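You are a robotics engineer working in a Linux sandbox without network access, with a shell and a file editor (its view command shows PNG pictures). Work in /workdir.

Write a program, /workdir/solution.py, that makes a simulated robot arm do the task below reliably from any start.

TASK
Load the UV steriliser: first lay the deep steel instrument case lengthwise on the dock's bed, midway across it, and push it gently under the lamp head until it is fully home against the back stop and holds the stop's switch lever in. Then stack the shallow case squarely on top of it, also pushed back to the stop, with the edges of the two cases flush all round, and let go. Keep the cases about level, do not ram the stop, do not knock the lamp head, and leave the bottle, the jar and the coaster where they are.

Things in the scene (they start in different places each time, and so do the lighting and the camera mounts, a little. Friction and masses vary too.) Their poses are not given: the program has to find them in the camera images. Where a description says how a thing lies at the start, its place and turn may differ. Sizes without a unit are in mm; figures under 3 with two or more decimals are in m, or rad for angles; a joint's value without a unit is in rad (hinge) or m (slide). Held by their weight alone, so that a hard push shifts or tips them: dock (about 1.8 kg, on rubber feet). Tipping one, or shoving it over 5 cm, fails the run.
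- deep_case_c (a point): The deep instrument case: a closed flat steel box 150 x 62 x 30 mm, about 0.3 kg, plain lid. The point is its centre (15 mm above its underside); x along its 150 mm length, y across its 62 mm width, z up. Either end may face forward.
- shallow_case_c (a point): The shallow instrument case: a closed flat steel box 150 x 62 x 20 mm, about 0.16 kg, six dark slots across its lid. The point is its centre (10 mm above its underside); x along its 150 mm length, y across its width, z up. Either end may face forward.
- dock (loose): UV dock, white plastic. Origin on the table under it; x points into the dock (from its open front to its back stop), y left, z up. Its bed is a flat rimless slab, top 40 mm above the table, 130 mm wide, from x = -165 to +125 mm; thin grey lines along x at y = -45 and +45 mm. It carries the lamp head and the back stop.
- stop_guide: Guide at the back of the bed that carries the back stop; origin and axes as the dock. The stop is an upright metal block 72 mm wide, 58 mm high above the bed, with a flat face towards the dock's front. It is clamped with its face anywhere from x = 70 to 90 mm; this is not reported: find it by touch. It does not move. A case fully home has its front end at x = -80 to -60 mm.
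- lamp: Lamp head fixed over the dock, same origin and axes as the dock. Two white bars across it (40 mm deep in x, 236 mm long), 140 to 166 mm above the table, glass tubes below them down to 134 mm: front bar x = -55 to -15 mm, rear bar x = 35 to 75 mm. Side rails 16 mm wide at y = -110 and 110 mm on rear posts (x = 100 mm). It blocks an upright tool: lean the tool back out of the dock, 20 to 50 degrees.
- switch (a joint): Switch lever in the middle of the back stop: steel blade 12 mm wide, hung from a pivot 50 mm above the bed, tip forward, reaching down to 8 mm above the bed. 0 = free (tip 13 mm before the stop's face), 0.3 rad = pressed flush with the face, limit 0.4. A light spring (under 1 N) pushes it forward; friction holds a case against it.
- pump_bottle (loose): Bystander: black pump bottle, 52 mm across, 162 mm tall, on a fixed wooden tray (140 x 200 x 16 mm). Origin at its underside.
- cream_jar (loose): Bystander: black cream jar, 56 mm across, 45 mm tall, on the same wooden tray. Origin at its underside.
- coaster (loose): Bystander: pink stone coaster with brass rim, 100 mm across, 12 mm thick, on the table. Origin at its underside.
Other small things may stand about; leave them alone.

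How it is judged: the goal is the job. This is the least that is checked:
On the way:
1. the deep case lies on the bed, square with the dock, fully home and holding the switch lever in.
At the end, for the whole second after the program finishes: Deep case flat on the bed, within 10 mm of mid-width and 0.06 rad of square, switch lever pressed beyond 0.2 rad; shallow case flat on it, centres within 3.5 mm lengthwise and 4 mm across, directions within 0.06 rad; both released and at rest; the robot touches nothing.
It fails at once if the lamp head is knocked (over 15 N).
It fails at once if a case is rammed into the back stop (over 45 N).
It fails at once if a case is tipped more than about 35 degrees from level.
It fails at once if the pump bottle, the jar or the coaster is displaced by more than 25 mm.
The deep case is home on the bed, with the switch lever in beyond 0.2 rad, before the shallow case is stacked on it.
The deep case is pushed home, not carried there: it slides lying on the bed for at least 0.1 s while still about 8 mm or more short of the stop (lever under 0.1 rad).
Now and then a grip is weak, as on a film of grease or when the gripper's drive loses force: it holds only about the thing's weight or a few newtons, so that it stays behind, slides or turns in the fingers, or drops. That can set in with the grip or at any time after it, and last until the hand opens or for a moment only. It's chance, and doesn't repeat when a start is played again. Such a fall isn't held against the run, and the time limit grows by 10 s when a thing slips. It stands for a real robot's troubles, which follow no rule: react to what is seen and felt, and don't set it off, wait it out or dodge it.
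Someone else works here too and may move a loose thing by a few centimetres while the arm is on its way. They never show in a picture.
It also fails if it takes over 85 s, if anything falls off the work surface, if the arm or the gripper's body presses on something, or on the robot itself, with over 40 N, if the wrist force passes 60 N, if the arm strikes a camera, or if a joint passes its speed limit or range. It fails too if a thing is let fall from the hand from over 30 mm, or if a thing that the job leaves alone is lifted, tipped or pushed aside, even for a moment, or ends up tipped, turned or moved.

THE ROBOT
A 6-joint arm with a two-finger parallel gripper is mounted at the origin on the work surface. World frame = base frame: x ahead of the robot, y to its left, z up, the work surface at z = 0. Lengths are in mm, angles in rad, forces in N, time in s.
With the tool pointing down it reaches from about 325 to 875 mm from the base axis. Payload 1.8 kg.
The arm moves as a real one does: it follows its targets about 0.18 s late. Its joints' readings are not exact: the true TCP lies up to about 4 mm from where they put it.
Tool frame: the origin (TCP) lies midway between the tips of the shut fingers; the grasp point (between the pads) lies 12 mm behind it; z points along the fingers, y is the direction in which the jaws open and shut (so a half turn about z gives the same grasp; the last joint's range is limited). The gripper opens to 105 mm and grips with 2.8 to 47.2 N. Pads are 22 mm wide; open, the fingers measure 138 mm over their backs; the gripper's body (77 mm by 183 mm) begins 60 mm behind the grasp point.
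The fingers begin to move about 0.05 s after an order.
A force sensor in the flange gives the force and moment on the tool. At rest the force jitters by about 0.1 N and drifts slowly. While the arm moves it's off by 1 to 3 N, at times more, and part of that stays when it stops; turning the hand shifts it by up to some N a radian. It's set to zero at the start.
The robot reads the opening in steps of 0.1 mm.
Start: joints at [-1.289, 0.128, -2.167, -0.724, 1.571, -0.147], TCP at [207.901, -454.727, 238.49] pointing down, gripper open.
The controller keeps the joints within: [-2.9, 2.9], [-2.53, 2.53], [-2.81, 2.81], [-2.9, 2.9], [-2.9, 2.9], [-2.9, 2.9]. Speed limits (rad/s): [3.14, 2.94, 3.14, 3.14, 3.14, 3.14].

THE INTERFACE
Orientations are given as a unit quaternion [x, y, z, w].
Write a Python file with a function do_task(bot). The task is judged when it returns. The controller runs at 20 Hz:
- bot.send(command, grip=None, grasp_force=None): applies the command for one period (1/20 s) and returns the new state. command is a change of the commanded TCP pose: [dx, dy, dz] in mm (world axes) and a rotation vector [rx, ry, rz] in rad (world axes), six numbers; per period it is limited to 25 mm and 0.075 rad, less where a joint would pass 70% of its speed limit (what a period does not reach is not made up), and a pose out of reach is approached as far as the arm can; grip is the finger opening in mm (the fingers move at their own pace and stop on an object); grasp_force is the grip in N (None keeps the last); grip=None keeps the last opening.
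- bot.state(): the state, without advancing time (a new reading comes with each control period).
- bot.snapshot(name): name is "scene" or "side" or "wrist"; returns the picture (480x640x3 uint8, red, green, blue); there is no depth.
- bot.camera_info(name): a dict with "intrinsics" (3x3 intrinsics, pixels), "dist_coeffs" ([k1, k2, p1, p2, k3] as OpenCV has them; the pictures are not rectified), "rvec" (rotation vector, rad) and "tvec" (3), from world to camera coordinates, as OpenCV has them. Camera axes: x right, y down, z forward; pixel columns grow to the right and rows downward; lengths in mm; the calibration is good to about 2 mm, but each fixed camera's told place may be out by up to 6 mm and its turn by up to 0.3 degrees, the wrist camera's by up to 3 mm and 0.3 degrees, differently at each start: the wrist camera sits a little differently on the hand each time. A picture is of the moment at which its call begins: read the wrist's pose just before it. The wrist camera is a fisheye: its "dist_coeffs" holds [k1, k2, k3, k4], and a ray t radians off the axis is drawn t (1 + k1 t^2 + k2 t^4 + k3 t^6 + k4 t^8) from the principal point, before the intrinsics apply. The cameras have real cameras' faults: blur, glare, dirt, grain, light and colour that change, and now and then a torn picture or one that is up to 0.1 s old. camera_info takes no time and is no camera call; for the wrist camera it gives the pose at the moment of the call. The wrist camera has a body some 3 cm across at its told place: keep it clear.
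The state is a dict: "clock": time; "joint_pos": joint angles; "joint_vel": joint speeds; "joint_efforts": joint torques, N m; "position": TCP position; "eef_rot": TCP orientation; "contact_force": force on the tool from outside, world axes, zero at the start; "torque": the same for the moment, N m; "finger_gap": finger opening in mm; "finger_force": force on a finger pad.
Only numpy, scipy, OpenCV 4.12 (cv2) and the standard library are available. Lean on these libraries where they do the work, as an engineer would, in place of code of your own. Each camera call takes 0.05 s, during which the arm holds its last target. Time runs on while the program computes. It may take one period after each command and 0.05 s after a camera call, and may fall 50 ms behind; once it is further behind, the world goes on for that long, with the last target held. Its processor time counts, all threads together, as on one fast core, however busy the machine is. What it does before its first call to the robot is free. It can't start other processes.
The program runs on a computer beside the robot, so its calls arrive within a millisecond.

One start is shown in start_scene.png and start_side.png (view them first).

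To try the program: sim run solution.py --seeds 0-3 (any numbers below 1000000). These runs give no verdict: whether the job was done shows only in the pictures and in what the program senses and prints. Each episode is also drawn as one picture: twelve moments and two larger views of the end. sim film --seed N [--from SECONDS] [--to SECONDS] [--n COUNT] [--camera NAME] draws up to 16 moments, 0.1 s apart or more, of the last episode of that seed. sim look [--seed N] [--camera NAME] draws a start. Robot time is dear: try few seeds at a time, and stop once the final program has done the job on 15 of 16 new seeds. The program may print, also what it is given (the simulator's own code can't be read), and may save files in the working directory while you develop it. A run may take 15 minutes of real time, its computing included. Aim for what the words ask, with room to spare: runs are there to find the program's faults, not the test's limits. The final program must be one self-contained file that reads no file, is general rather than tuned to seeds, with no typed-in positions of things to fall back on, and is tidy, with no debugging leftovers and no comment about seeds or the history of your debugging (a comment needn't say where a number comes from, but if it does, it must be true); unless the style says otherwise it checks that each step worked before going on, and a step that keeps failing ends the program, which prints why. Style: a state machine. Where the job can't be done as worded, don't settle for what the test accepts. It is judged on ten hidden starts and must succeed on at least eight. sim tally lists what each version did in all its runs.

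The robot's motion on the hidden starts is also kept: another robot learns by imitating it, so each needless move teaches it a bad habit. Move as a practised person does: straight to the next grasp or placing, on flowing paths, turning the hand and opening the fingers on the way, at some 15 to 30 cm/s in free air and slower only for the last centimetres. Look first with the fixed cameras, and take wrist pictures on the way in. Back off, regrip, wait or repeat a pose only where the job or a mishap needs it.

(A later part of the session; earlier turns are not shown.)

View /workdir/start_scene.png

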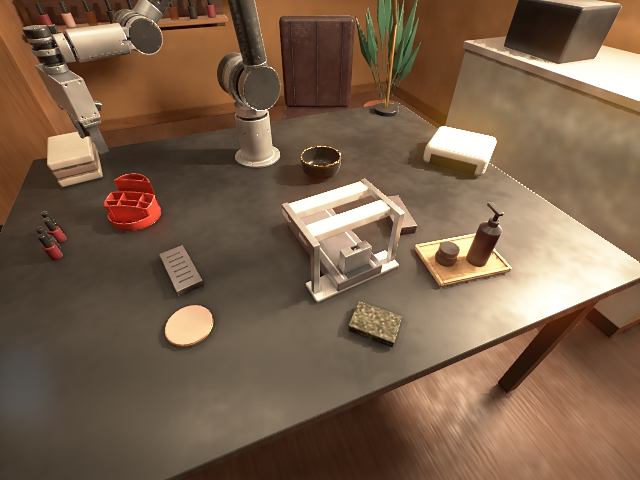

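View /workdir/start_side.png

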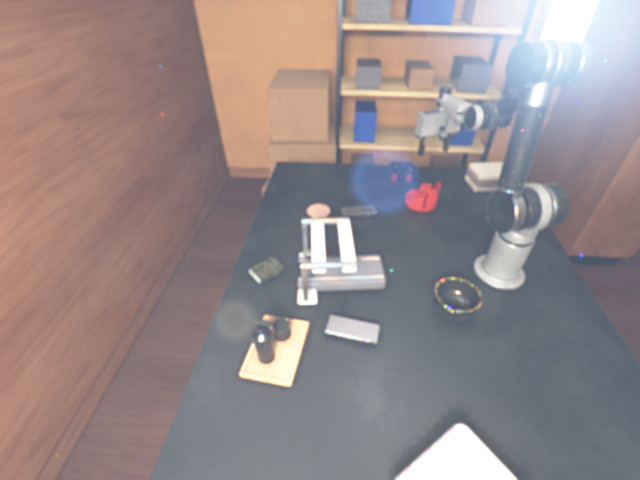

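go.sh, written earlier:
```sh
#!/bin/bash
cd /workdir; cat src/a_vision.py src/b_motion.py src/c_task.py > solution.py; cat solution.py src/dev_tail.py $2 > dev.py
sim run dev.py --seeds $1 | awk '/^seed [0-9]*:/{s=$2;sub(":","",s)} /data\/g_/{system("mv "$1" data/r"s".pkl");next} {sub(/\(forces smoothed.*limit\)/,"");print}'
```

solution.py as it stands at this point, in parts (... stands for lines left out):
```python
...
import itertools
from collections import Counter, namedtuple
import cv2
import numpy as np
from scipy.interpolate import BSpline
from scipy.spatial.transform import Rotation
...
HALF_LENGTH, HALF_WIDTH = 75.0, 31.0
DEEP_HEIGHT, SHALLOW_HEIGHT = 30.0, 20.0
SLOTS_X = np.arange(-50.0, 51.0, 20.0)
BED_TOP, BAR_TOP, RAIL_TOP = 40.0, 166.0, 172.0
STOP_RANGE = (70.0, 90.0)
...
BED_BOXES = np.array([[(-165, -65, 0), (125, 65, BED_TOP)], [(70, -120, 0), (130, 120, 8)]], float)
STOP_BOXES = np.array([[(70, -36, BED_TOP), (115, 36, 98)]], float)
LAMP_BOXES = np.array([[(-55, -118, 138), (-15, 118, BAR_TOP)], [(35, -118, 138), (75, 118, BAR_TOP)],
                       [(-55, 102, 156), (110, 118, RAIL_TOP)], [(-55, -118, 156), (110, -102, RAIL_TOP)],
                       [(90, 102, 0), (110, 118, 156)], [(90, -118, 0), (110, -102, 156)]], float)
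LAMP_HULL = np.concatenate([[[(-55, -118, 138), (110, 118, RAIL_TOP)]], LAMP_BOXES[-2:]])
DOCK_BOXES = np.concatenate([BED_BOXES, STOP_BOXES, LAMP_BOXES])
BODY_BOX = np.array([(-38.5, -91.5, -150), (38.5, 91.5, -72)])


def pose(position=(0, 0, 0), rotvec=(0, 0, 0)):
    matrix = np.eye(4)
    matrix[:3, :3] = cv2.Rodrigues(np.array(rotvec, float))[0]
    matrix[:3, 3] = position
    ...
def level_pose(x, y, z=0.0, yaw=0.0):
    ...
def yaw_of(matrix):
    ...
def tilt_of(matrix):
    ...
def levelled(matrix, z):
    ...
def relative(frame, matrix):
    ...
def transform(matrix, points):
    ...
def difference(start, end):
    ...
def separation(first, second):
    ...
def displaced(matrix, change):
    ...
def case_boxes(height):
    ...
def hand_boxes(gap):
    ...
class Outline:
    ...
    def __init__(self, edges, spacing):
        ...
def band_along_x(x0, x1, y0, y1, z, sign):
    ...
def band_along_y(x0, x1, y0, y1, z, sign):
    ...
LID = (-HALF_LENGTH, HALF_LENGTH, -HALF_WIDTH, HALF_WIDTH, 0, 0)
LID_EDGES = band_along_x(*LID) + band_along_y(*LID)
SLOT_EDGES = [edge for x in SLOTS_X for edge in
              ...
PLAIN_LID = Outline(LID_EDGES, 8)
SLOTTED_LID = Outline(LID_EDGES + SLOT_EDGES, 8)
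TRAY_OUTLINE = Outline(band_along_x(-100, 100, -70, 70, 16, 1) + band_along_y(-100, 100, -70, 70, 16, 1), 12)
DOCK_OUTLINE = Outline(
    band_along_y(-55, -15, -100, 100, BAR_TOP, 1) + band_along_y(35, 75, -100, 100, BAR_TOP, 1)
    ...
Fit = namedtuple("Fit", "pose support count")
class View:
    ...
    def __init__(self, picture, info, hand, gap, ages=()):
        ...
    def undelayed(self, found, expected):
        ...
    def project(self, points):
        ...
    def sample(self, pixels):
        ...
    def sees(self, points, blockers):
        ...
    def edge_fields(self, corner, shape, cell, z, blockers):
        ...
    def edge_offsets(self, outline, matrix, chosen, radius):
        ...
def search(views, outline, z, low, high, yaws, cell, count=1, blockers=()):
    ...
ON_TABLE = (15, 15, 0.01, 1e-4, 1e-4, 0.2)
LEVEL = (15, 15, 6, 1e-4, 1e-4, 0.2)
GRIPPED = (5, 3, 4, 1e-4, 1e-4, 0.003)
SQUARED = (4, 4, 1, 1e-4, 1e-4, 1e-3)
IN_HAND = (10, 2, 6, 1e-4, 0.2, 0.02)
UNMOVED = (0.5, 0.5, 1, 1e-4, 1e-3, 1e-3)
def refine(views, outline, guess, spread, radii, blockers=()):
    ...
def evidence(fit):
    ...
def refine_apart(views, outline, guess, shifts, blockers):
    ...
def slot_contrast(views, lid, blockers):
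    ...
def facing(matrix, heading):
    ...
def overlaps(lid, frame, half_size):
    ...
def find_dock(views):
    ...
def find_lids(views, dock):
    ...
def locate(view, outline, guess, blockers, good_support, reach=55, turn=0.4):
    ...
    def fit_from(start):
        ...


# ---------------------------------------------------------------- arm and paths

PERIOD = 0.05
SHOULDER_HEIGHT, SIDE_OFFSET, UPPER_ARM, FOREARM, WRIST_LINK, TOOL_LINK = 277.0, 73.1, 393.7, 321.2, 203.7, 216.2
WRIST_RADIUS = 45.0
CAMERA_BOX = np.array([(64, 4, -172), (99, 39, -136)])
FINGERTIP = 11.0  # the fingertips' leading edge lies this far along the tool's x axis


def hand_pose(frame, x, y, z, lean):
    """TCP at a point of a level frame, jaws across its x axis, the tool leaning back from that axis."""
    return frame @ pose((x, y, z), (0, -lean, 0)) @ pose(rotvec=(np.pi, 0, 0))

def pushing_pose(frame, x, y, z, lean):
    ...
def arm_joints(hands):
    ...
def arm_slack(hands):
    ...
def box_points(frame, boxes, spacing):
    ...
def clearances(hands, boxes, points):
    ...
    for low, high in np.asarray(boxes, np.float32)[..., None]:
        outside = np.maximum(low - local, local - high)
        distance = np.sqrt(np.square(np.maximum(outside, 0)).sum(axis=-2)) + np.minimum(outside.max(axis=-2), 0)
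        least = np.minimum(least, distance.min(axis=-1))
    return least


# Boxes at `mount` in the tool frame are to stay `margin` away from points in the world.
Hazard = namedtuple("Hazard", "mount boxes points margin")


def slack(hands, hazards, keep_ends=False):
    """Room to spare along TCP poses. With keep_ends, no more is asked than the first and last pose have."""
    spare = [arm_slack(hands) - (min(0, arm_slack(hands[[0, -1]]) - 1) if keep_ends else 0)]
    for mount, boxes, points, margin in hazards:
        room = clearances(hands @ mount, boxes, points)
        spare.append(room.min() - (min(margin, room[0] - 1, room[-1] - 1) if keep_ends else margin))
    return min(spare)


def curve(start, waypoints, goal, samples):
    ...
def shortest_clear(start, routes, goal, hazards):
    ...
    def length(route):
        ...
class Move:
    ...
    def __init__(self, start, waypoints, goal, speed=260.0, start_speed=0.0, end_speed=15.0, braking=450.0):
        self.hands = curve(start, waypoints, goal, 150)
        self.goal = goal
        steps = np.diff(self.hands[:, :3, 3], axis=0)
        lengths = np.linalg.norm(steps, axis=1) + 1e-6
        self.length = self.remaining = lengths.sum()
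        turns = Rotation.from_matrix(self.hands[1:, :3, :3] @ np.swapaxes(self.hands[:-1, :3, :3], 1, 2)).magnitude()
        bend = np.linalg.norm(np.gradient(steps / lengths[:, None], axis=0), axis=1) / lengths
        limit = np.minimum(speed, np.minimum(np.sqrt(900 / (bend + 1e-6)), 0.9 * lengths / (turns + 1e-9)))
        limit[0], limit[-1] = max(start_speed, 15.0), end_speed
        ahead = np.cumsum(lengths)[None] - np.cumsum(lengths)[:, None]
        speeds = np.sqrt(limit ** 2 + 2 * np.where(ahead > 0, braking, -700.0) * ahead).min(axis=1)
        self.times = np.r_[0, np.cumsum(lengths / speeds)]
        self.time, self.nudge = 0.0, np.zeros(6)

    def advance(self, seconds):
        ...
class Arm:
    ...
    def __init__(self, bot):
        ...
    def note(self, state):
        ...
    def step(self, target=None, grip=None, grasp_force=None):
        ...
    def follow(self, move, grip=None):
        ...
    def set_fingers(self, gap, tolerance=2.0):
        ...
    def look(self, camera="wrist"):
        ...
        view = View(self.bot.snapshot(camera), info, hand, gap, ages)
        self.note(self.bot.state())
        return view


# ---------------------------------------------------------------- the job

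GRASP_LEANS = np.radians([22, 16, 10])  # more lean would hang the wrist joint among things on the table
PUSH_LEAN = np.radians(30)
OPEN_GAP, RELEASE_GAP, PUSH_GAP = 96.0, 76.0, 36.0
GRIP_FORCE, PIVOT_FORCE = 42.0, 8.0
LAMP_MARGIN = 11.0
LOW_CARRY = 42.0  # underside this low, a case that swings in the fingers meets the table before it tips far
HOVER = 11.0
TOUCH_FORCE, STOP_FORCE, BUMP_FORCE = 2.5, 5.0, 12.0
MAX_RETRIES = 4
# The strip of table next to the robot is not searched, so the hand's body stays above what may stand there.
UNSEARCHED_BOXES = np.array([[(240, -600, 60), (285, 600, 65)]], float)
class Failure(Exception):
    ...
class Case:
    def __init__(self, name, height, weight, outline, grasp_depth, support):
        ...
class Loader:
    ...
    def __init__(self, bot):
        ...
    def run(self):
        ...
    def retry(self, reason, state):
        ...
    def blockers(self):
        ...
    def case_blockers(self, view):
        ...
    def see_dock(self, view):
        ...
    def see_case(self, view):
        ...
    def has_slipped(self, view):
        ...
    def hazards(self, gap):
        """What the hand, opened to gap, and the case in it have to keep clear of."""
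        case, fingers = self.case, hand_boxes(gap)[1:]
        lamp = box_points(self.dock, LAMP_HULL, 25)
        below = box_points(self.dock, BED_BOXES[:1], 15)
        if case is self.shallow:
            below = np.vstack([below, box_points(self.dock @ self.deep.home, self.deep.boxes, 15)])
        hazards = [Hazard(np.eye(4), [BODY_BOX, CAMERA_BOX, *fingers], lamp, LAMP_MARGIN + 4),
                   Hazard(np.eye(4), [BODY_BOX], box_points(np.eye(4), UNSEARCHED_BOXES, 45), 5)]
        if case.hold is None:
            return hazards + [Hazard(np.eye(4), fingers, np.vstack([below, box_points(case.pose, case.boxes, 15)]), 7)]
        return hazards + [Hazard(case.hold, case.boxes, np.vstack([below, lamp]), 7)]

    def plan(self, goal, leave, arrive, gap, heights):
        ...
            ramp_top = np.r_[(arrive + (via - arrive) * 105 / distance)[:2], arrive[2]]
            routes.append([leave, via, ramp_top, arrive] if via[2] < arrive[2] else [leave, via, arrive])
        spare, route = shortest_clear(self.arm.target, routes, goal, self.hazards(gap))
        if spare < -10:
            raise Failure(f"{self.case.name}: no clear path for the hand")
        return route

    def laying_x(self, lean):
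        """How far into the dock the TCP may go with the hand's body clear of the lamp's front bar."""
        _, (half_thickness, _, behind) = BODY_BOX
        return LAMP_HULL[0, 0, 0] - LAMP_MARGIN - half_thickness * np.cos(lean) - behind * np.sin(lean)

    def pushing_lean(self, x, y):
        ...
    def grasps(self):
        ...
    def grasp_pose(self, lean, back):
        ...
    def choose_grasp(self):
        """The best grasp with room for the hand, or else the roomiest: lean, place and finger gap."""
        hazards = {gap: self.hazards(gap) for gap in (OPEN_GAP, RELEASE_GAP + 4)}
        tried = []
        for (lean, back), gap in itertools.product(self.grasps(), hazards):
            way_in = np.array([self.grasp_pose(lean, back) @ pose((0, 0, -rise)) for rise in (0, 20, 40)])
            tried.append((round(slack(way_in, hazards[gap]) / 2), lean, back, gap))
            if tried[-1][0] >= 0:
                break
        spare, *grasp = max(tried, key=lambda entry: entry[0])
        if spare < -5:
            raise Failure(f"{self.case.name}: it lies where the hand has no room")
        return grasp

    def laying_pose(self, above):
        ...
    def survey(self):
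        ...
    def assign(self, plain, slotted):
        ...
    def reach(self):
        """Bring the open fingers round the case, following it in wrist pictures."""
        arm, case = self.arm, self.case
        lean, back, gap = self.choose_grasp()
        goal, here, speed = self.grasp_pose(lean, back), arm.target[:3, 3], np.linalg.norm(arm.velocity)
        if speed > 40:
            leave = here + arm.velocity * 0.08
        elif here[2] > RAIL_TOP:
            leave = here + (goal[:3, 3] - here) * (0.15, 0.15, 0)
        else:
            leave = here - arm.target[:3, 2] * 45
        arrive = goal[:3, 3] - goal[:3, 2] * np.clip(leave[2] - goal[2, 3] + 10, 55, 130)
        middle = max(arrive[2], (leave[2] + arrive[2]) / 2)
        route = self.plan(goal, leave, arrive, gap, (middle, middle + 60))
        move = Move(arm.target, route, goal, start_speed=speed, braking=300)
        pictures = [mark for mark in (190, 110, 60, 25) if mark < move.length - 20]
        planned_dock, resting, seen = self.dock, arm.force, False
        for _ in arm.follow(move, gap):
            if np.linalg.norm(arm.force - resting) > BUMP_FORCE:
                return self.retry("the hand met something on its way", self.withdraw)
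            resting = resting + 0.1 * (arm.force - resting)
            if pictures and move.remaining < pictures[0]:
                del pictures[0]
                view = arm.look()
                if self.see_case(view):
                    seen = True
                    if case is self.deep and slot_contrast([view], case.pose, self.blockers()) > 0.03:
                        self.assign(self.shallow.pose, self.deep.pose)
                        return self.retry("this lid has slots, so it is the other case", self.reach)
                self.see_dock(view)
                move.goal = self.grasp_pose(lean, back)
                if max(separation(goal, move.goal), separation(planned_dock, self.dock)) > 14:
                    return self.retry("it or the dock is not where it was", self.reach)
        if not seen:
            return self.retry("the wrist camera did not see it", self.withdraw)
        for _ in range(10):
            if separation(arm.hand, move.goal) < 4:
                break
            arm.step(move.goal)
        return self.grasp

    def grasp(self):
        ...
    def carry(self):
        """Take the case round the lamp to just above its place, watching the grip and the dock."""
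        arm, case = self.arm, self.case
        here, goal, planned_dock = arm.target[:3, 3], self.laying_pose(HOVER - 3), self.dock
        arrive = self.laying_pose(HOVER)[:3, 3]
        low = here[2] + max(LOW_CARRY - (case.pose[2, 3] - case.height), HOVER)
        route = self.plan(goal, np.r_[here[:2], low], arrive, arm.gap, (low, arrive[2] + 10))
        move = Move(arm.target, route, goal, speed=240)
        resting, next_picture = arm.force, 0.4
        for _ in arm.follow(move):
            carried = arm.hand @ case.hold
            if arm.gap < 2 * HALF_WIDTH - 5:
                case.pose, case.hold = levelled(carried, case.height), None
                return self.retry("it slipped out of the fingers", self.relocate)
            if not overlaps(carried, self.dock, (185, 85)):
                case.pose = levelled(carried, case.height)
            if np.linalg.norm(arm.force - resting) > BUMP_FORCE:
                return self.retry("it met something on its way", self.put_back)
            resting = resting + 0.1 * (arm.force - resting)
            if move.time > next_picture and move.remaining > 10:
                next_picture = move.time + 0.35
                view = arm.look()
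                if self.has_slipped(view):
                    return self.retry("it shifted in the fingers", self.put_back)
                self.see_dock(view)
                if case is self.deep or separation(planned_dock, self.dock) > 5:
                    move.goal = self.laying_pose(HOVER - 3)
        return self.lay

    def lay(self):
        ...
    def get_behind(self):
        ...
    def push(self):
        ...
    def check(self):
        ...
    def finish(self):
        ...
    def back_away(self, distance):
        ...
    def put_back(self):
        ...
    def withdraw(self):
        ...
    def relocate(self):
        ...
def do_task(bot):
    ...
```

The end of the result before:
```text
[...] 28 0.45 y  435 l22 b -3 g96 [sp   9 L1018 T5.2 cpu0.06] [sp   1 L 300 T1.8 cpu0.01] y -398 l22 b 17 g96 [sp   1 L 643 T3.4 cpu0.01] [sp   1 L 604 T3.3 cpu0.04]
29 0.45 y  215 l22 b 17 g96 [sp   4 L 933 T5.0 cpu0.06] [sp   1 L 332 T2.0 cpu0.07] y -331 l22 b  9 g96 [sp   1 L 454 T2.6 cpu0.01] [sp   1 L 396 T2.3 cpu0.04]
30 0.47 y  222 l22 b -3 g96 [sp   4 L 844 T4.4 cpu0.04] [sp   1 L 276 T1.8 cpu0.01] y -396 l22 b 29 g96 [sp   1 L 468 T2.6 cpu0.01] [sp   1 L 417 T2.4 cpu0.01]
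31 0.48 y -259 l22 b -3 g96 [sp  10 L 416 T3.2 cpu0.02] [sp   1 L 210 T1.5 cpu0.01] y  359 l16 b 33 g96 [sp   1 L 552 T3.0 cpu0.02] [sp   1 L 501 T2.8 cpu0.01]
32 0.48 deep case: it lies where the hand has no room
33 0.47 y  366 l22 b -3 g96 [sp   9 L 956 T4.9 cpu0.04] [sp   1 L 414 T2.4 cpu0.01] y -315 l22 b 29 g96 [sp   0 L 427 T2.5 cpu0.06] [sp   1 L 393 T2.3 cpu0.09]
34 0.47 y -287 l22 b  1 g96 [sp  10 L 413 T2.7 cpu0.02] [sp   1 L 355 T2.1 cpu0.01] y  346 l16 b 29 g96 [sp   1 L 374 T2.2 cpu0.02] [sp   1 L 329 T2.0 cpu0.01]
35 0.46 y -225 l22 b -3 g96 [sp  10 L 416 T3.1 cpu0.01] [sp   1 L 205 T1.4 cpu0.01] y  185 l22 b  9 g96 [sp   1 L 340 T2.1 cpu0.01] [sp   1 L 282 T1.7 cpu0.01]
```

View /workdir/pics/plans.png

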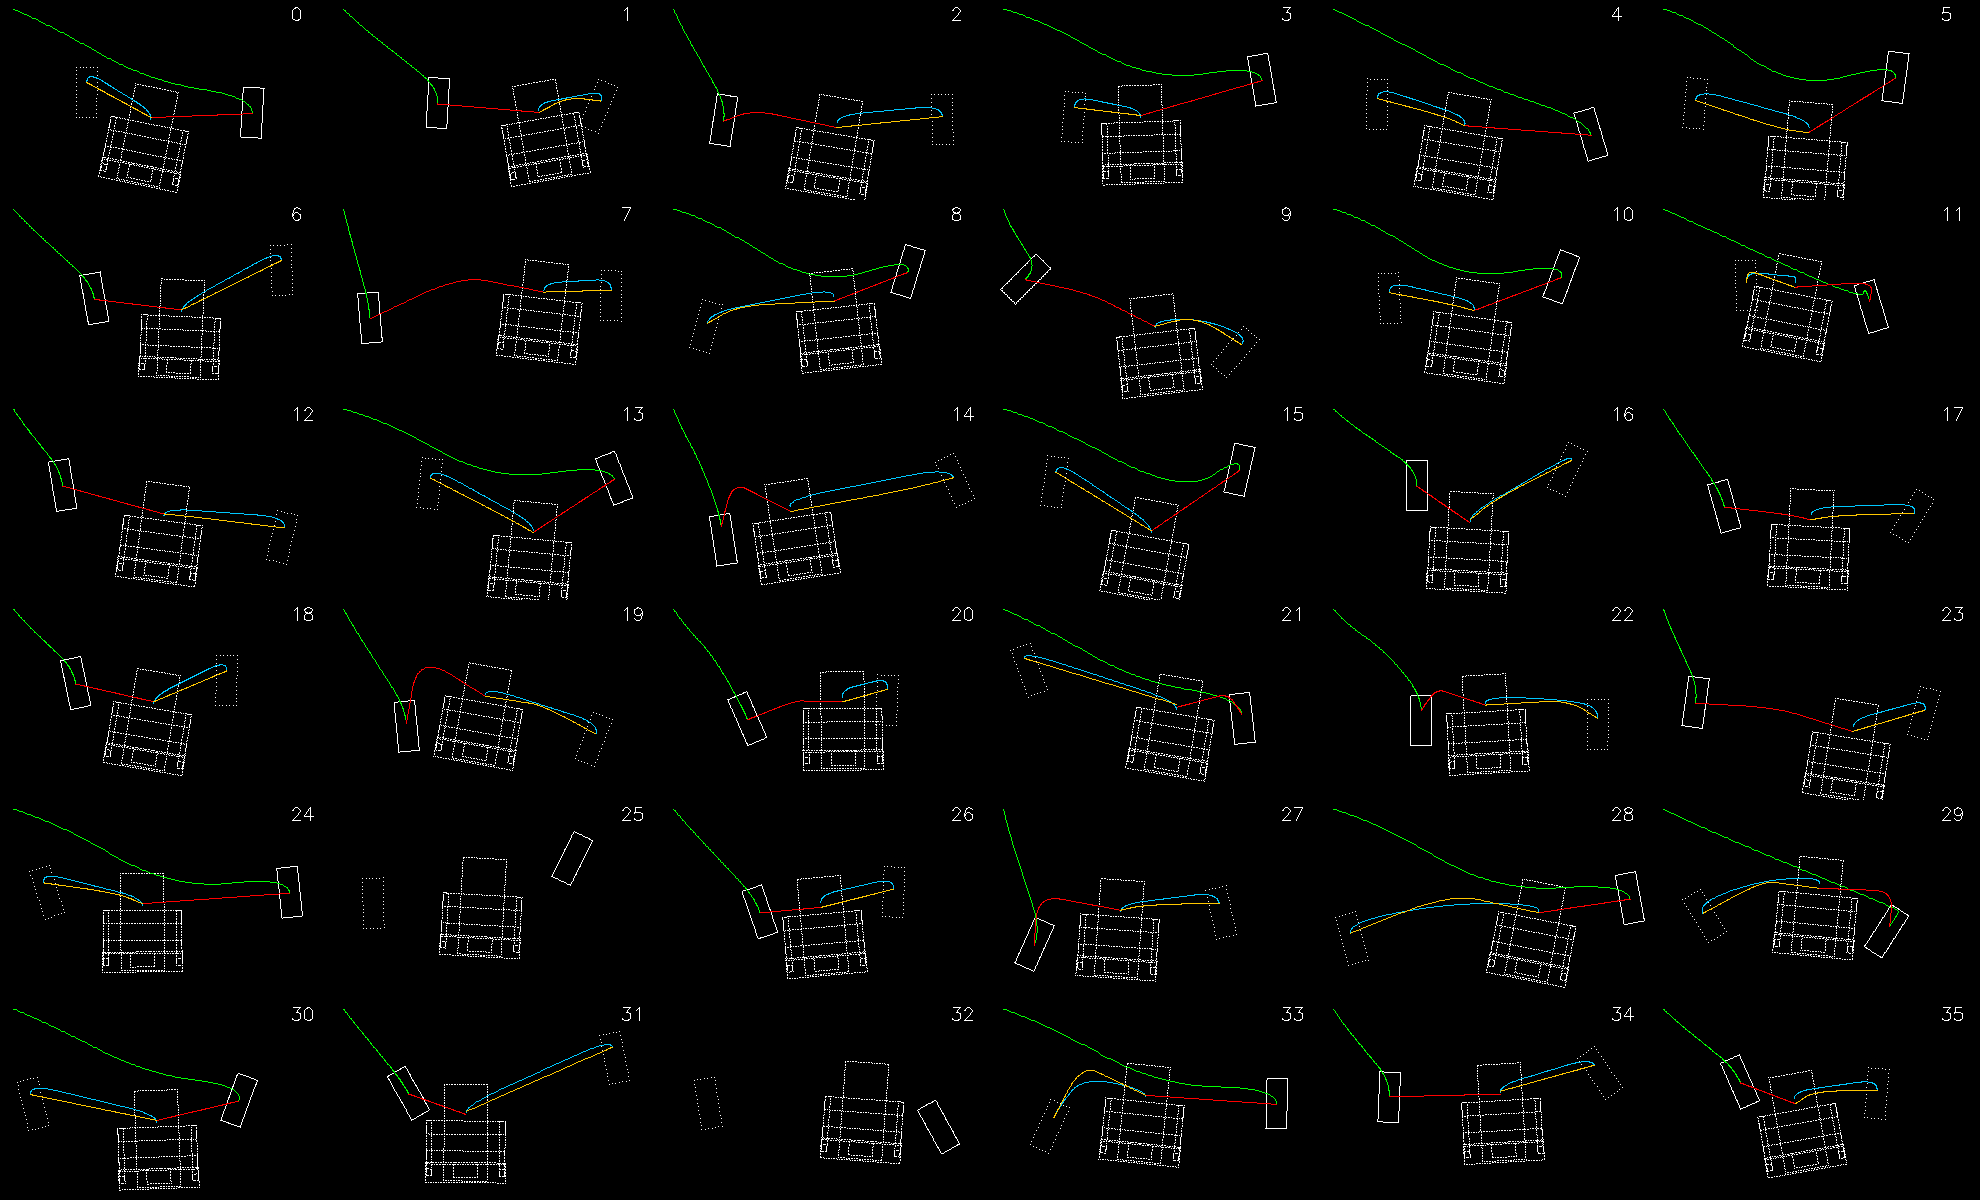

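```bash
cd /workdir; python3 - <<'E'
import pickle
from solution import *
log,pics=pickle.load(open('data/sweep.pkl','rb'))
def hp(s): return pose(s['position'],Rotation.from_quat(s['eef_rot']).as_rotvec())
out=[]
for k,c in((1,'scene'),(3,'scene'),(3,'side'),(4,'side'),(5,'side'),(4,'wrist')):
    p=pics[k];H=hp(p['state']);v=View(p[c][1],p[c][0],H,105)
    if c=='wrist': off=np.array([0,0]);K=1;im=np.zeros((640,640,3),np.uint8);im[:480]=p[c][1][:,:,::-1]
    else:
        off=np.maximum(v.project(transform(H,np.array([[0,0,-110.]])))[0].astype(int)-64,0);K=5
        im=cv2.resize(p[c][1][off[1]:off[1]+128,off[0]:off[0]+128,::-1],None,fx=K,fy=K,interpolation=cv2.INTER_CUBIC)
    for u in v.project(box_points(H,hand_boxes(105),6)): cv2.circle(im,tuple(((u-off+.5)*K).astype(int).tolist()),1,(0,255,0))
    out.append(im)
cv2.imwrite('pics/hand.png',np.vstack([np.hstack(out[:3]),np.hstack(out[3:])]))
E
```

View /workdir/pics/hand.png

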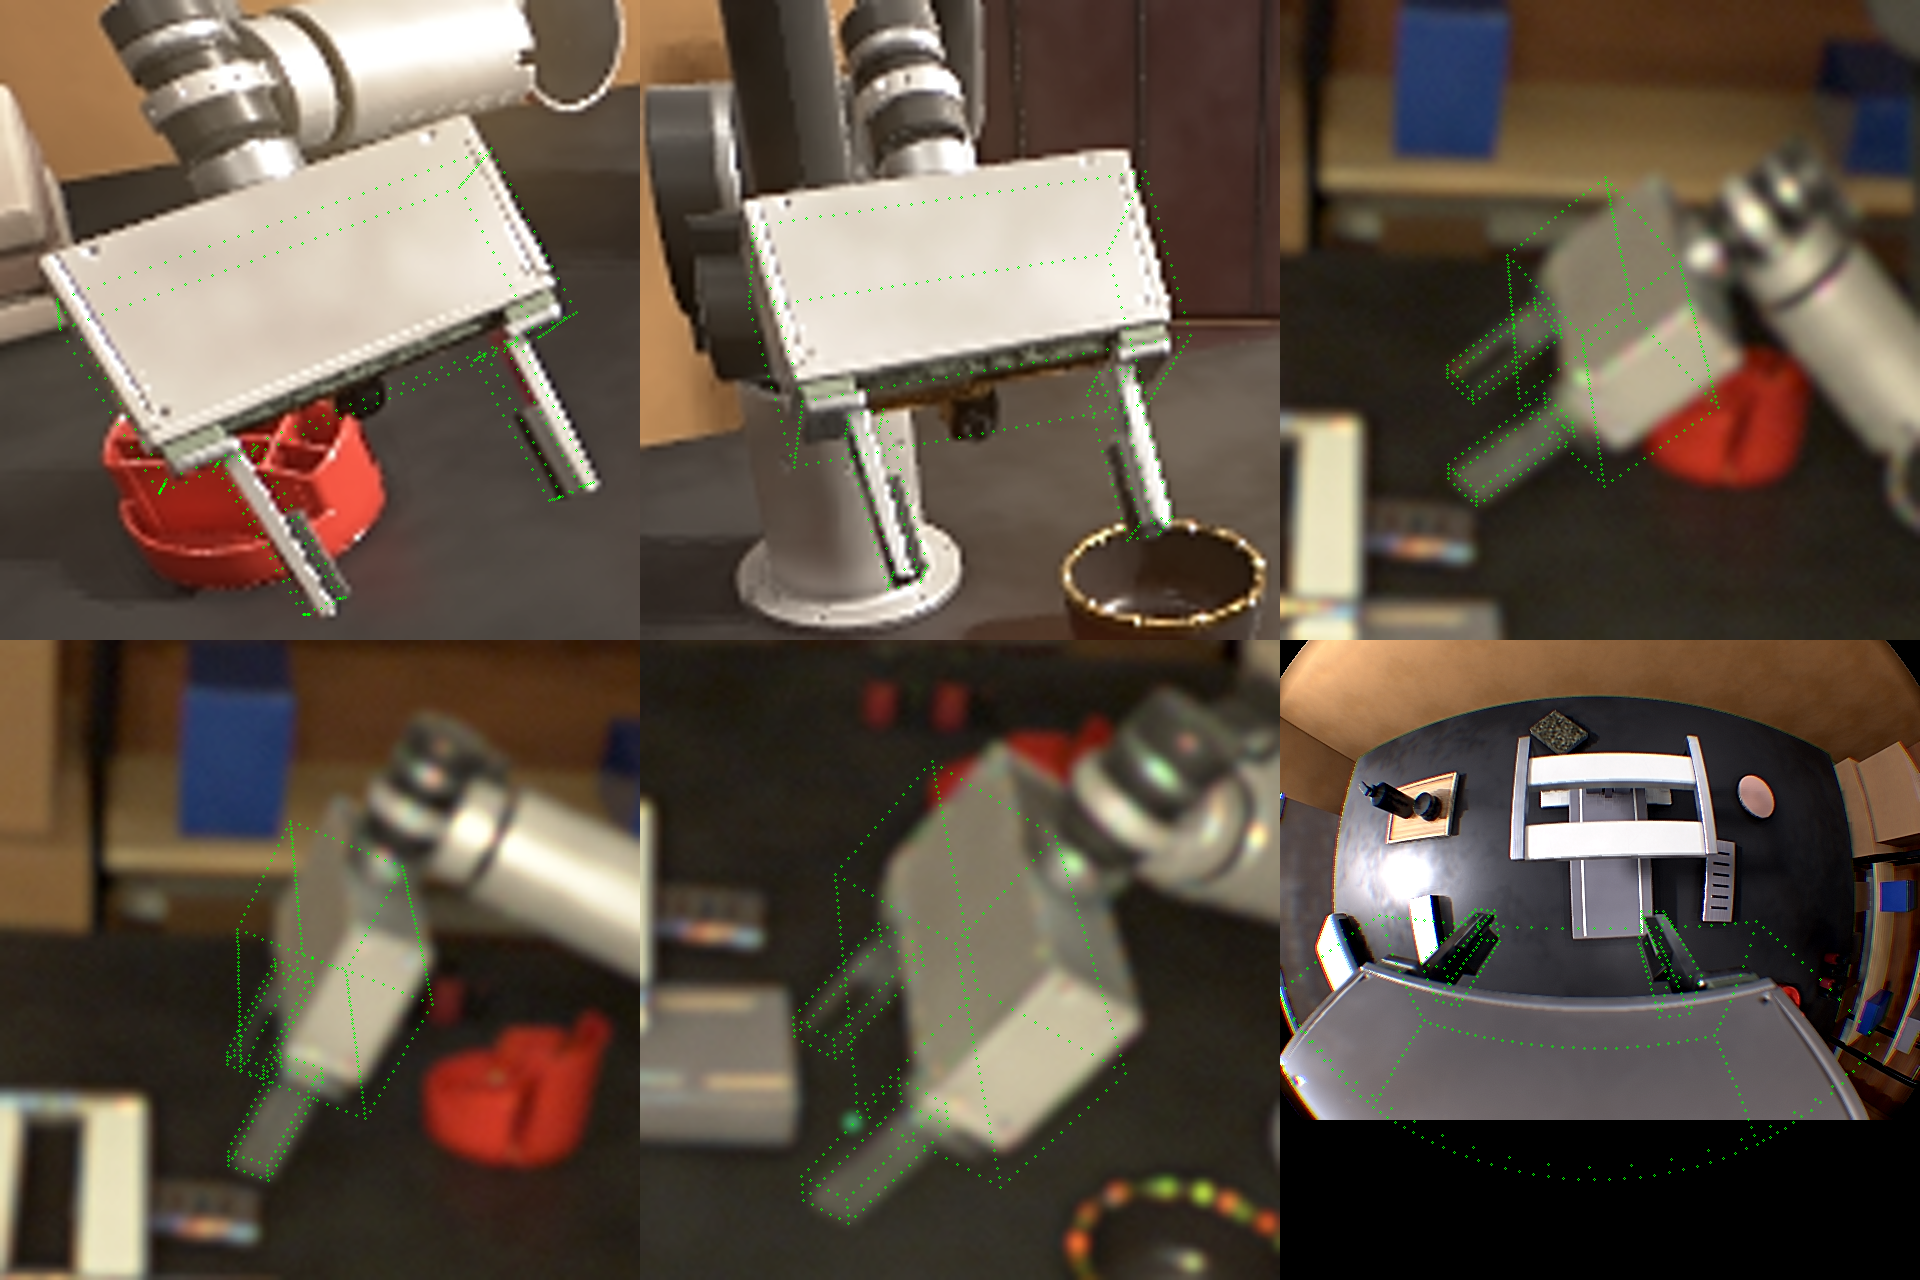

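```bash
cd /workdir; python3 - <<'E'
import pickle
from solution import *
np.set_printoptions(precision=1,suppress=True)
log,pics=pickle.load(open('data/sweep.pkl','rb'))
def hp(s): return pose(s['position'],Rotation.from_quat(s['eef_rot']).as_rotvec())
p=pics[4];i=p['wrist'][0];C=relative(hp(p['state']),np.linalg.inv(pose(i['tvec'],i['rvec'])))
for uv,y in(((84,326),-90),((495,339),90),((0,420),-90)):
    K=i['intrinsics'];n=(np.array(uv)-K[:2,2])/K[0,0];td=np.linalg.norm(n);t=td
    for _ in range(20): t=td/(1+np.polyval(np.r_[i['dist_coeffs'][::-1],0],t*t))
    d=C[:3,:3]@np.r_[n/td*np.sin(t),np.cos(t)];print(C[:3,3]+d*(y-C[1,3])/d[1])
E
python3 - <<'E'
def sub(f,*pairs):
    s=open(f).read()
    for a,b in pairs:
        assert a in s,a
        s=s.replace(a,b)
    open(f,'w').write(s)
import inspect
open('/workdir/ed.py','w').write('''def sub(f,*pairs):
    s=open(f).read()
    for a,b in pairs:
        assert a in s,a
        s=s.replace(a,b)
    open(f,'w').write(s)
def between(f,a,b,new):
    s=open(f).read();i=s.index(a);j=s.index(b,i)
    open(f,'w').write(s[:i]+new+s[j:])
A,B,C='src/a_vision.py','src/b_motion.py','src/c_task.py'
''')
from ed import *
sub(A,("BODY_BOX = np.array([(-38.5, -91.5, -150), (38.5, 91.5, -72)])","BODY_BOX = np.array([(-28, -91.5, -168), (28, 91.5, -76)])"))
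sub(B,("CAMERA_BOX = np.array([(64, 4, -172), (99, 39, -136)])\n",'''CAMERA_BOX = np.array([(66, 6, -170), (97, 37, -138)])
REAR_LUG_BOX = np.array([(-52, -25, -110), (-28, 25, -72)])
WRIST_LINK_BOX = np.array([(-245, -36, -252), (36, 36, -180)])
'''),
('''# Boxes at `mount` in the tool frame are to stay `margin` away from points in the world.
Hazard = namedtuple("Hazard", "mount boxes points margin")''','''def wrist_link_frames(hands):
    """The tool frames with the last joint's turn taken out."""
    frames = hands.copy()
    frames[:, :3, :3] = hands[:, :3, :3] @ Rotation.from_euler("z", -arm_joints(hands)[0][:, 5:]).as_matrix()
    return frames


# Boxes are to stay `margin` away from points in the world; `frames` gives their poses from the TCP's.
Hazard = namedtuple("Hazard", "boxes points margin frames", defaults=[np.asarray])'''),
('''    for mount, boxes, points, margin in hazards:
        room = clearances(hands @ mount, boxes, points)''','''    for boxes, points, margin, frames in hazards:
        if min(spare) < -20:
            break
        room = clearances(frames(hands), boxes, points)'''))
sub(C,("np.radians([22, 16, 10])","np.radians([22, 16, 10, 4])"),("LAMP_MARGIN = 11.0","LAMP_MARGIN = 15.0"))
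between(C,"        hazards = [Hazard(np.eye(4)","    def laying_x",'''        hazards = [Hazard([BODY_BOX, CAMERA_BOX, REAR_LUG_BOX, *fingers], lamp, LAMP_MARGIN),
                   Hazard([WRIST_LINK_BOX], lamp, LAMP_MARGIN, wrist_link_frames),
                   Hazard([BODY_BOX, REAR_LUG_BOX], box_points(np.eye(4), UNSEARCHED_BOXES, 30), 5)]
        if case.hold is None:
            return hazards + [Hazard(fingers, np.vstack([below, box_points(case.pose, case.boxes, 15)]), 7)]
        return hazards + [Hazard(case.boxes, np.vstack([below, lamp]), 7, lambda hands: hands @ case.hold)]

    def plan(self, goal, leave, arrivals, gap, heights):
        """Waypoints from the arm's target round the lamp to a goal: leave, a detour, and one of the arrivals."""
        inward, across = self.dock[:3, 0], self.dock[:3, 1]
        hazards, plans = self.hazards(gap), []
        for arrive in arrivals:
            routes = []
            for share, bow, height in itertools.product((0, 0.25, -0.25, 0.5, -0.5, 0.65, -0.65),
                                                        range(-210, 151, 30), heights):
                via = (leave + arrive) / 2 + across * share * (across @ (arrive - leave)) + inward * bow
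                distance = np.linalg.norm((via - arrive)[:2]) + 1e-6
                via[2] = height if distance > 125 else max(height, arrive[2])
                ramp_top = np.r_[(arrive + (via - arrive) * 105 / distance)[:2], arrive[2]]
                routes.append([leave, via, ramp_top, arrive] if via[2] < arrive[2] else [leave, via, arrive])
            plans.append(shortest_clear(self.arm.target, routes, goal, hazards))
            if plans[-1][0] >= -2:
                break
        spare, route = max(plans, key=lambda entry: entry[0])
        if spare < -10:
            raise Failure(f"{self.case.name}: no clear path for the hand")
        return route

''')
sub(C,("self.grasp_pose(lean, back) @ pose((0, 0, -rise)) for rise in (0, 20, 40)","pose((0, 0, rise)) @ self.grasp_pose(lean, back) for rise in (0, 20, 40)"),
('''        arrive = goal[:3, 3] - goal[:3, 2] * np.clip(leave[2] - goal[2, 3] + 10, 55, 130)
        middle = max(arrive[2], (leave[2] + arrive[2]) / 2)
        route = self.plan(goal, leave, arrive, gap, (middle, middle + 60))
''','''        drop = np.clip(leave[2] - goal[2, 3], 50, 120)
        slant = -goal[:3, 2] * (1, 1, 0)
        arrivals = [goal[:3, 3] + drop * (slant * share + (0, 0, 1)) for share in (0, 1, -1)]
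        middle = max(goal[2, 3] + drop, (leave[2] + goal[2, 3] + drop) / 2)
        route = self.plan(goal, leave, arrivals, gap, (middle, middle + 60))
'''),("np.r_[here[:2], low], arrive, arm.gap","np.r_[here[:2], low], [arrive], arm.gap"))
E
cat src/a_vision.py src/b_motion.py src/c_task.py > solution.py; OMP_NUM_THREADS=1 python3 dry.py
```

```text
[ 21.6 -90.  -95.7]
[ 25.4  90.  -97. ]
[  22.4  -90.  -174.5]
 0 0.48 y  262 l22 b -3 g96 [sp   9 L 867 T4.5 cpu0.02] [sp   1 L 327 T2.0 cpu0.01] y -235 l22 b 21 g96 [sp   1 L 296 T1.9 cpu0.01] [sp   1 L 255 T1.6 cpu0.01]
 1 0.47 y -171 l22 b -3 g96 [sp  10 L 509 T3.0 cpu0.02] [sp   1 L 329 T2.0 cpu0.01] y  310 l22 b 13 g96 [sp   1 L 271 T1.9 cpu0.01] [sp   1 L 225 T1.5 cpu0.01]
 2 0.47 y -304 l22 b -3 g96 [sp  10 L 476 T2.8 cpu0.02] [sp   1 L 363 T2.1 cpu0.02] y  352 l22 b  1 g96 [sp   1 L 387 T2.3 cpu0.01] [sp   1 L 348 T2.0 cpu0.01]
 3 0.45 y  321 l22 b -3 g96 [sp   9 L 911 T4.7 cpu0.04] [sp   1 L 401 T2.3 cpu0.01] y -244 l22 b 21 g96 [sp   1 L 283 T1.9 cpu0.01] [sp   1 L 239 T1.5 cpu0.01]
 4 0.48 y  318 l22 b -3 g96 [sp  10 L 941 T4.8 cpu0.02] [sp   1 L 402 T2.3 cpu0.01] y -324 l22 b 13 g96 [sp   1 L 348 T2.1 cpu0.01] [sp   1 L 303 T1.8 cpu0.01]
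 5 0.46 y  242 l22 b -3 g96 [sp   8 L 844 T4.4 cpu0.04] [sp   1 L 341 T2.0 cpu0.01] y -359 l22 b  1 g96 [sp   1 L 418 T2.4 cpu0.01] [sp   1 L 377 T2.2 cpu0.01]
 6 0.46 y -212 l22 b -3 g96 [sp  10 L 475 T3.1 cpu0.02] [sp   1 L 287 T1.8 cpu0.01] y  350 l22 b 21 g96 [sp   1 L 406 T2.4 cpu0.01] [sp   1 L 367 T2.1 cpu0.01]
 7 0.46 y -375 l22 b -3 g96 [sp  10 L 453 T2.9 cpu0.02] [sp   1 L 563 T3.1 cpu0.04] y  348 l22 b 13 g96 [sp   1 L 284 T1.9 cpu0.01] [sp   1 L 241 T1.5 cpu0.01]
 8 0.46 y  249 l22 b -3 g96 [sp   9 L 840 T4.3 cpu0.04] [sp   1 L 264 T1.6 cpu0.01] y -356 l22 b  1 g96 [sp   1 L 466 T2.6 cpu0.02] [sp   1 L 425 T2.4 cpu0.03]
 9 0.45 y -388 l22 b -3 g96 [sp  10 L 347 T2.1 cpu0.02] [sp   1 L 436 T2.5 cpu0.01] y  241 l22 b 21 g96 [sp   0 L 346 T2.3 cpu0.02] [sp   1 L 306 T2.0 cpu0.03]
10 0.47 y  229 l22 b -3 g96 [sp   3 L 815 T4.2 cpu0.03] [sp   1 L 306 T1.9 cpu0.01] y -286 l22 b 13 g96 [sp   1 L 335 T2.1 cpu0.01] [sp   1 L 287 T1.7 cpu0.01]
11 0.47 y  169 l22 b  9 g96 [sp   1 L 879 T4.7 cpu0.10] [sp   1 L 308 T2.0 cpu0.06] y -206 l22 b  9 g96 [sp   0 L 248 T1.9 cpu0.02] [sp   1 L 195 T1.3 cpu0.02]
12 0.46 y -307 l22 b -3 g96 [sp  10 L 396 T2.8 cpu0.02] [sp   1 L 338 T2.0 cpu0.01] y  351 l22 b 21 g96 [sp   1 L 431 T2.5 cpu0.01] [sp   1 L 386 T2.2 cpu0.01]
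13 0.45 y  358 l22 b -3 g96 [sp  10 L 944 T4.8 cpu0.04] [sp   1 L 326 T1.9 cpu0.01] y -196 l22 b 13 g96 [sp   1 L 413 T2.4 cpu0.01] [sp   1 L 382 T2.2 cpu0.01]
14 0.47 y -305 l22 b 45 g96 [sp   3 L 482 T3.0 cpu0.03] [sp   1 L 244 T1.6 cpu0.02] y  390 l22 b  1 g96 [sp   1 L 562 T3.1 cpu0.01] [sp   1 L 522 T2.9 cpu0.01]
15 0.47 y  253 l22 b -3 g96 [sp   5 L 842 T4.3 cpu0.04] [sp   1 L 349 T2.1 cpu0.01] y -301 l22 b 21 g96 [sp   1 L 403 T2.3 cpu0.01] [sp   1 L 360 T2.1 cpu0.01]
16 0.47 y -204 l22 b -3 g96 [sp  10 L 454 T2.8 cpu0.02] [sp   1 L 224 T1.5 cpu0.01] y  246 l22 b 13 g96 [sp   1 L 407 T2.4 cpu0.01] [sp   1 L 373 T2.2 cpu0.01]
17 0.46 y -272 l22 b -3 g96 [sp  10 L 457 T3.1 cpu0.02] [sp   1 L 286 T1.8 cpu0.01] y  292 l22 b  1 g96 [sp   1 L 378 T2.2 cpu0.01] [sp   1 L 332 T2.0 cpu0.01]
18 0.47 y -268 l22 b -3 g96 [sp  10 L 411 T2.9 cpu0.02] [sp   1 L 266 T1.7 cpu0.01] y  185 l22 b 21 g96 [sp   1 L 311 T2.0 cpu0.01] [sp   1 L 273 T1.7 cpu0.01]
19 0.47 y -265 l22 b 13 g96 [sp   2 L 494 T3.0 cpu0.02] [sp   1 L 362 T2.2 cpu0.09] y  296 l22 b 13 g96 [sp   1 L 425 T2.5 cpu0.01] [sp   1 L 380 T2.2 cpu0.02]
20 0.44 y -233 l22 b -3 g96 [sp  10 L 504 T3.3 cpu0.02] [sp   1 L 316 T1.9 cpu0.02] y  186 l22 b 29 g80 [sp   1 L 226 T1.7 cpu0.02] [sp   1 L 184 T1.3 cpu0.01]
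21 0.43 y  262 l22 b 17 g96 [sp   2 L 864 T4.4 cpu0.02] [sp   0 L 221 T1.4 cpu0.01] y -378 l22 b 21 g96 [sp   1 L 531 T2.9 cpu0.01] [sp   1 L 513 T3.0 cpu0.01]
22 0.44 y -192 l22 b 33 g96 [sp   5 L 505 T3.0 cpu0.03] [sp   0 L 221 T1.5 cpu0.01] y  338 l22 b 13 g96 [sp   1 L 418 T2.4 cpu0.02] [sp   1 L 378 T2.2 cpu0.03]
23 0.44 y -358 l22 b -3 g96 [sp  10 L 414 T2.6 cpu0.02] [sp   1 L 499 T2.8 cpu0.01] y  327 l22 b  1 g96 [sp   1 L 295 T1.9 cpu0.01] [sp   1 L 261 T1.6 cpu0.01]
24 0.44 y  374 l22 b -3 g96 [sp   7 L 959 T4.9 cpu0.03] [sp   1 L 463 T2.6 cpu0.01] y -353 l22 b 21 g96 [sp   1 L 370 T2.2 cpu0.01] [sp   1 L 333 T2.0 cpu0.01]
25 0.44 y  232 l22 b 29 g96 [sp   1 L 845 T4.4 cpu0.23] [sp   1 L 329 T2.0 cpu0.01] y -365 l22 b 13 g96 [sp   1 L 415 T2.5 cpu0.01] [sp   1 L 368 T2.2 cpu0.02]
26 0.45 y -195 l22 b -3 g96 [sp  10 L 510 T3.3 cpu0.02] [sp   1 L 212 T1.4 cpu0.01] y  206 l22 b  1 g96 [sp   1 L 301 T1.9 cpu0.01] [sp   1 L 259 T1.6 cpu0.01]
27 0.44 y -361 l22 b -3 g96 [sp   3 L 519 T2.9 cpu0.02] [sp   1 L 391 T2.3 cpu0.09] y  199 l22 b 21 g96 [sp   1 L 372 T2.2 cpu0.01] [sp   1 L 334 T2.0 cpu0.01]
28 0.44 y  435 l22 b -3 g96 [sp   9 L1019 T5.2 cpu0.03] [sp   1 L 303 T1.8 cpu0.01] y -398 l22 b 13 g96 [sp   1 L 631 T3.4 cpu0.01] [sp   1 L 602 T3.3 cpu0.04]
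29 0.44 y  215 l22 b  9 g96 [sp   8 L 949 T4.9 cpu0.10] [sp   1 L 329 T2.0 cpu0.08] y -331 l22 b  1 g96 [sp   1 L 436 T2.5 cpu0.01] [sp   1 L 391 T2.3 cpu0.04]
30 0.44 y  222 l22 b -3 g96 [sp   2 L 818 T4.2 cpu0.02] [sp   1 L 278 T1.8 cpu0.01] y -396 l22 b 21 g96 [sp   1 L 450 T2.6 cpu0.01] [sp   1 L 407 T2.3 cpu0.01]
31 0.45 y -259 l22 b -3 g96 [sp  10 L 438 T3.3 cpu0.02] [sp   1 L 212 T1.5 cpu0.01] y  359 l22 b 25 g96 [sp   1 L 539 T3.0 cpu0.01] [sp   1 L 505 T2.8 cpu0.01]
32 0.44 y  341 l 4 b -3 g96 [sp   1 L1059 T5.4 cpu0.14] [sp   1 L 393 T2.3 cpu0.11] y -350 l22 b  1 g96 [sp   1 L 554 T3.3 cpu0.04] [sp   1 L 495 T2.8 cpu0.02]
33 0.44 y  366 l22 b -3 g96 [sp   6 L 954 T4.9 cpu0.03] [sp   1 L 414 T2.4 cpu0.01] y -315 l22 b 21 g96 [sp   1 L 447 T2.5 cpu0.08] [sp   1 L 395 T2.3 cpu0.08]
34 0.46 y -287 l22 b -3 g96 [sp  10 L 429 T2.7 cpu0.02] [sp   1 L 356 T2.1 cpu0.01] y  346 l22 b 13 g96 [sp   1 L 374 T2.2 cpu0.01] [sp   1 L 329 T2.0 cpu0.01]
35 0.45 y -225 l22 b -3 g96 [sp  10 L 433 T3.2 cpu0.02] [sp   1 L 209 T1.4 cpu0.01] y  185 l22 b  1 g96 [sp   1 L 326 T2.0 cpu0.01] [sp   1 L 280 T1.7 cpu0.02]
```

```bash
cd /workdir; python3 - <<'E'
from ed import *
sub(A,("(-28, -91.5, -168), (28, 91.5, -76)","(-26, -91.5, -175), (26, 91.5, -72)"))
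sub(B,("0.9 * lengths","1.05 * lengths"),("(-28, 25, -72)","(-26, 25, -72)"))
E
time ./go.sh 3-4
```

```text
seed 3: ran (15.22 s, 1.12 s of it while the program computed)
  peaks : {'wrist_N': 6.48, 'joint_speed': 0.49}; upsets: ['deep_case was moved 25 mm at 3.4 s']
  printed:
    4.5 s, deep case: it or the dock is not where it was
    5.3 s, deep case: it or the dock is not where it was
    13.8 s, deep case: it did not come to rest in the dock
    Stopped: todo put_back
    survey@0.0 reach@0.1 reach@4.5 reach@5.3 grasp@6.7 carry@7.1 lay@11.7 put_back@13.8
    
seed 4: ran (20.66 s, 1.41 s of it while the program computed)
  peaks : {'wrist_N': 9.3, 'joint_speed': 0.48}
  printed:
    4.7 s, deep case: it or the dock is not where it was
    15.4 s, deep case: it lies out of line
    16.8 s, deep case: it or the dock is not where it was
    19.2 s, deep case: the fingers did not close on its width
    Stopped: todo withdraw
    survey@0.0 reach@0.1 reach@4.7 grasp@5.9 carry@6.3 lay@10.6 get_behind@11.2 reach@15.4 reach@16.8 grasp@18.7 withdraw@19.2
    
seed 3 drawn, picture: /workdir/pics/film_39_3.png
seed 4 drawn, picture: /workdir/pics/film_39_4.png
2 run

real	0m33.033s
user	0m0.048s
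sys	0m0.027s
```

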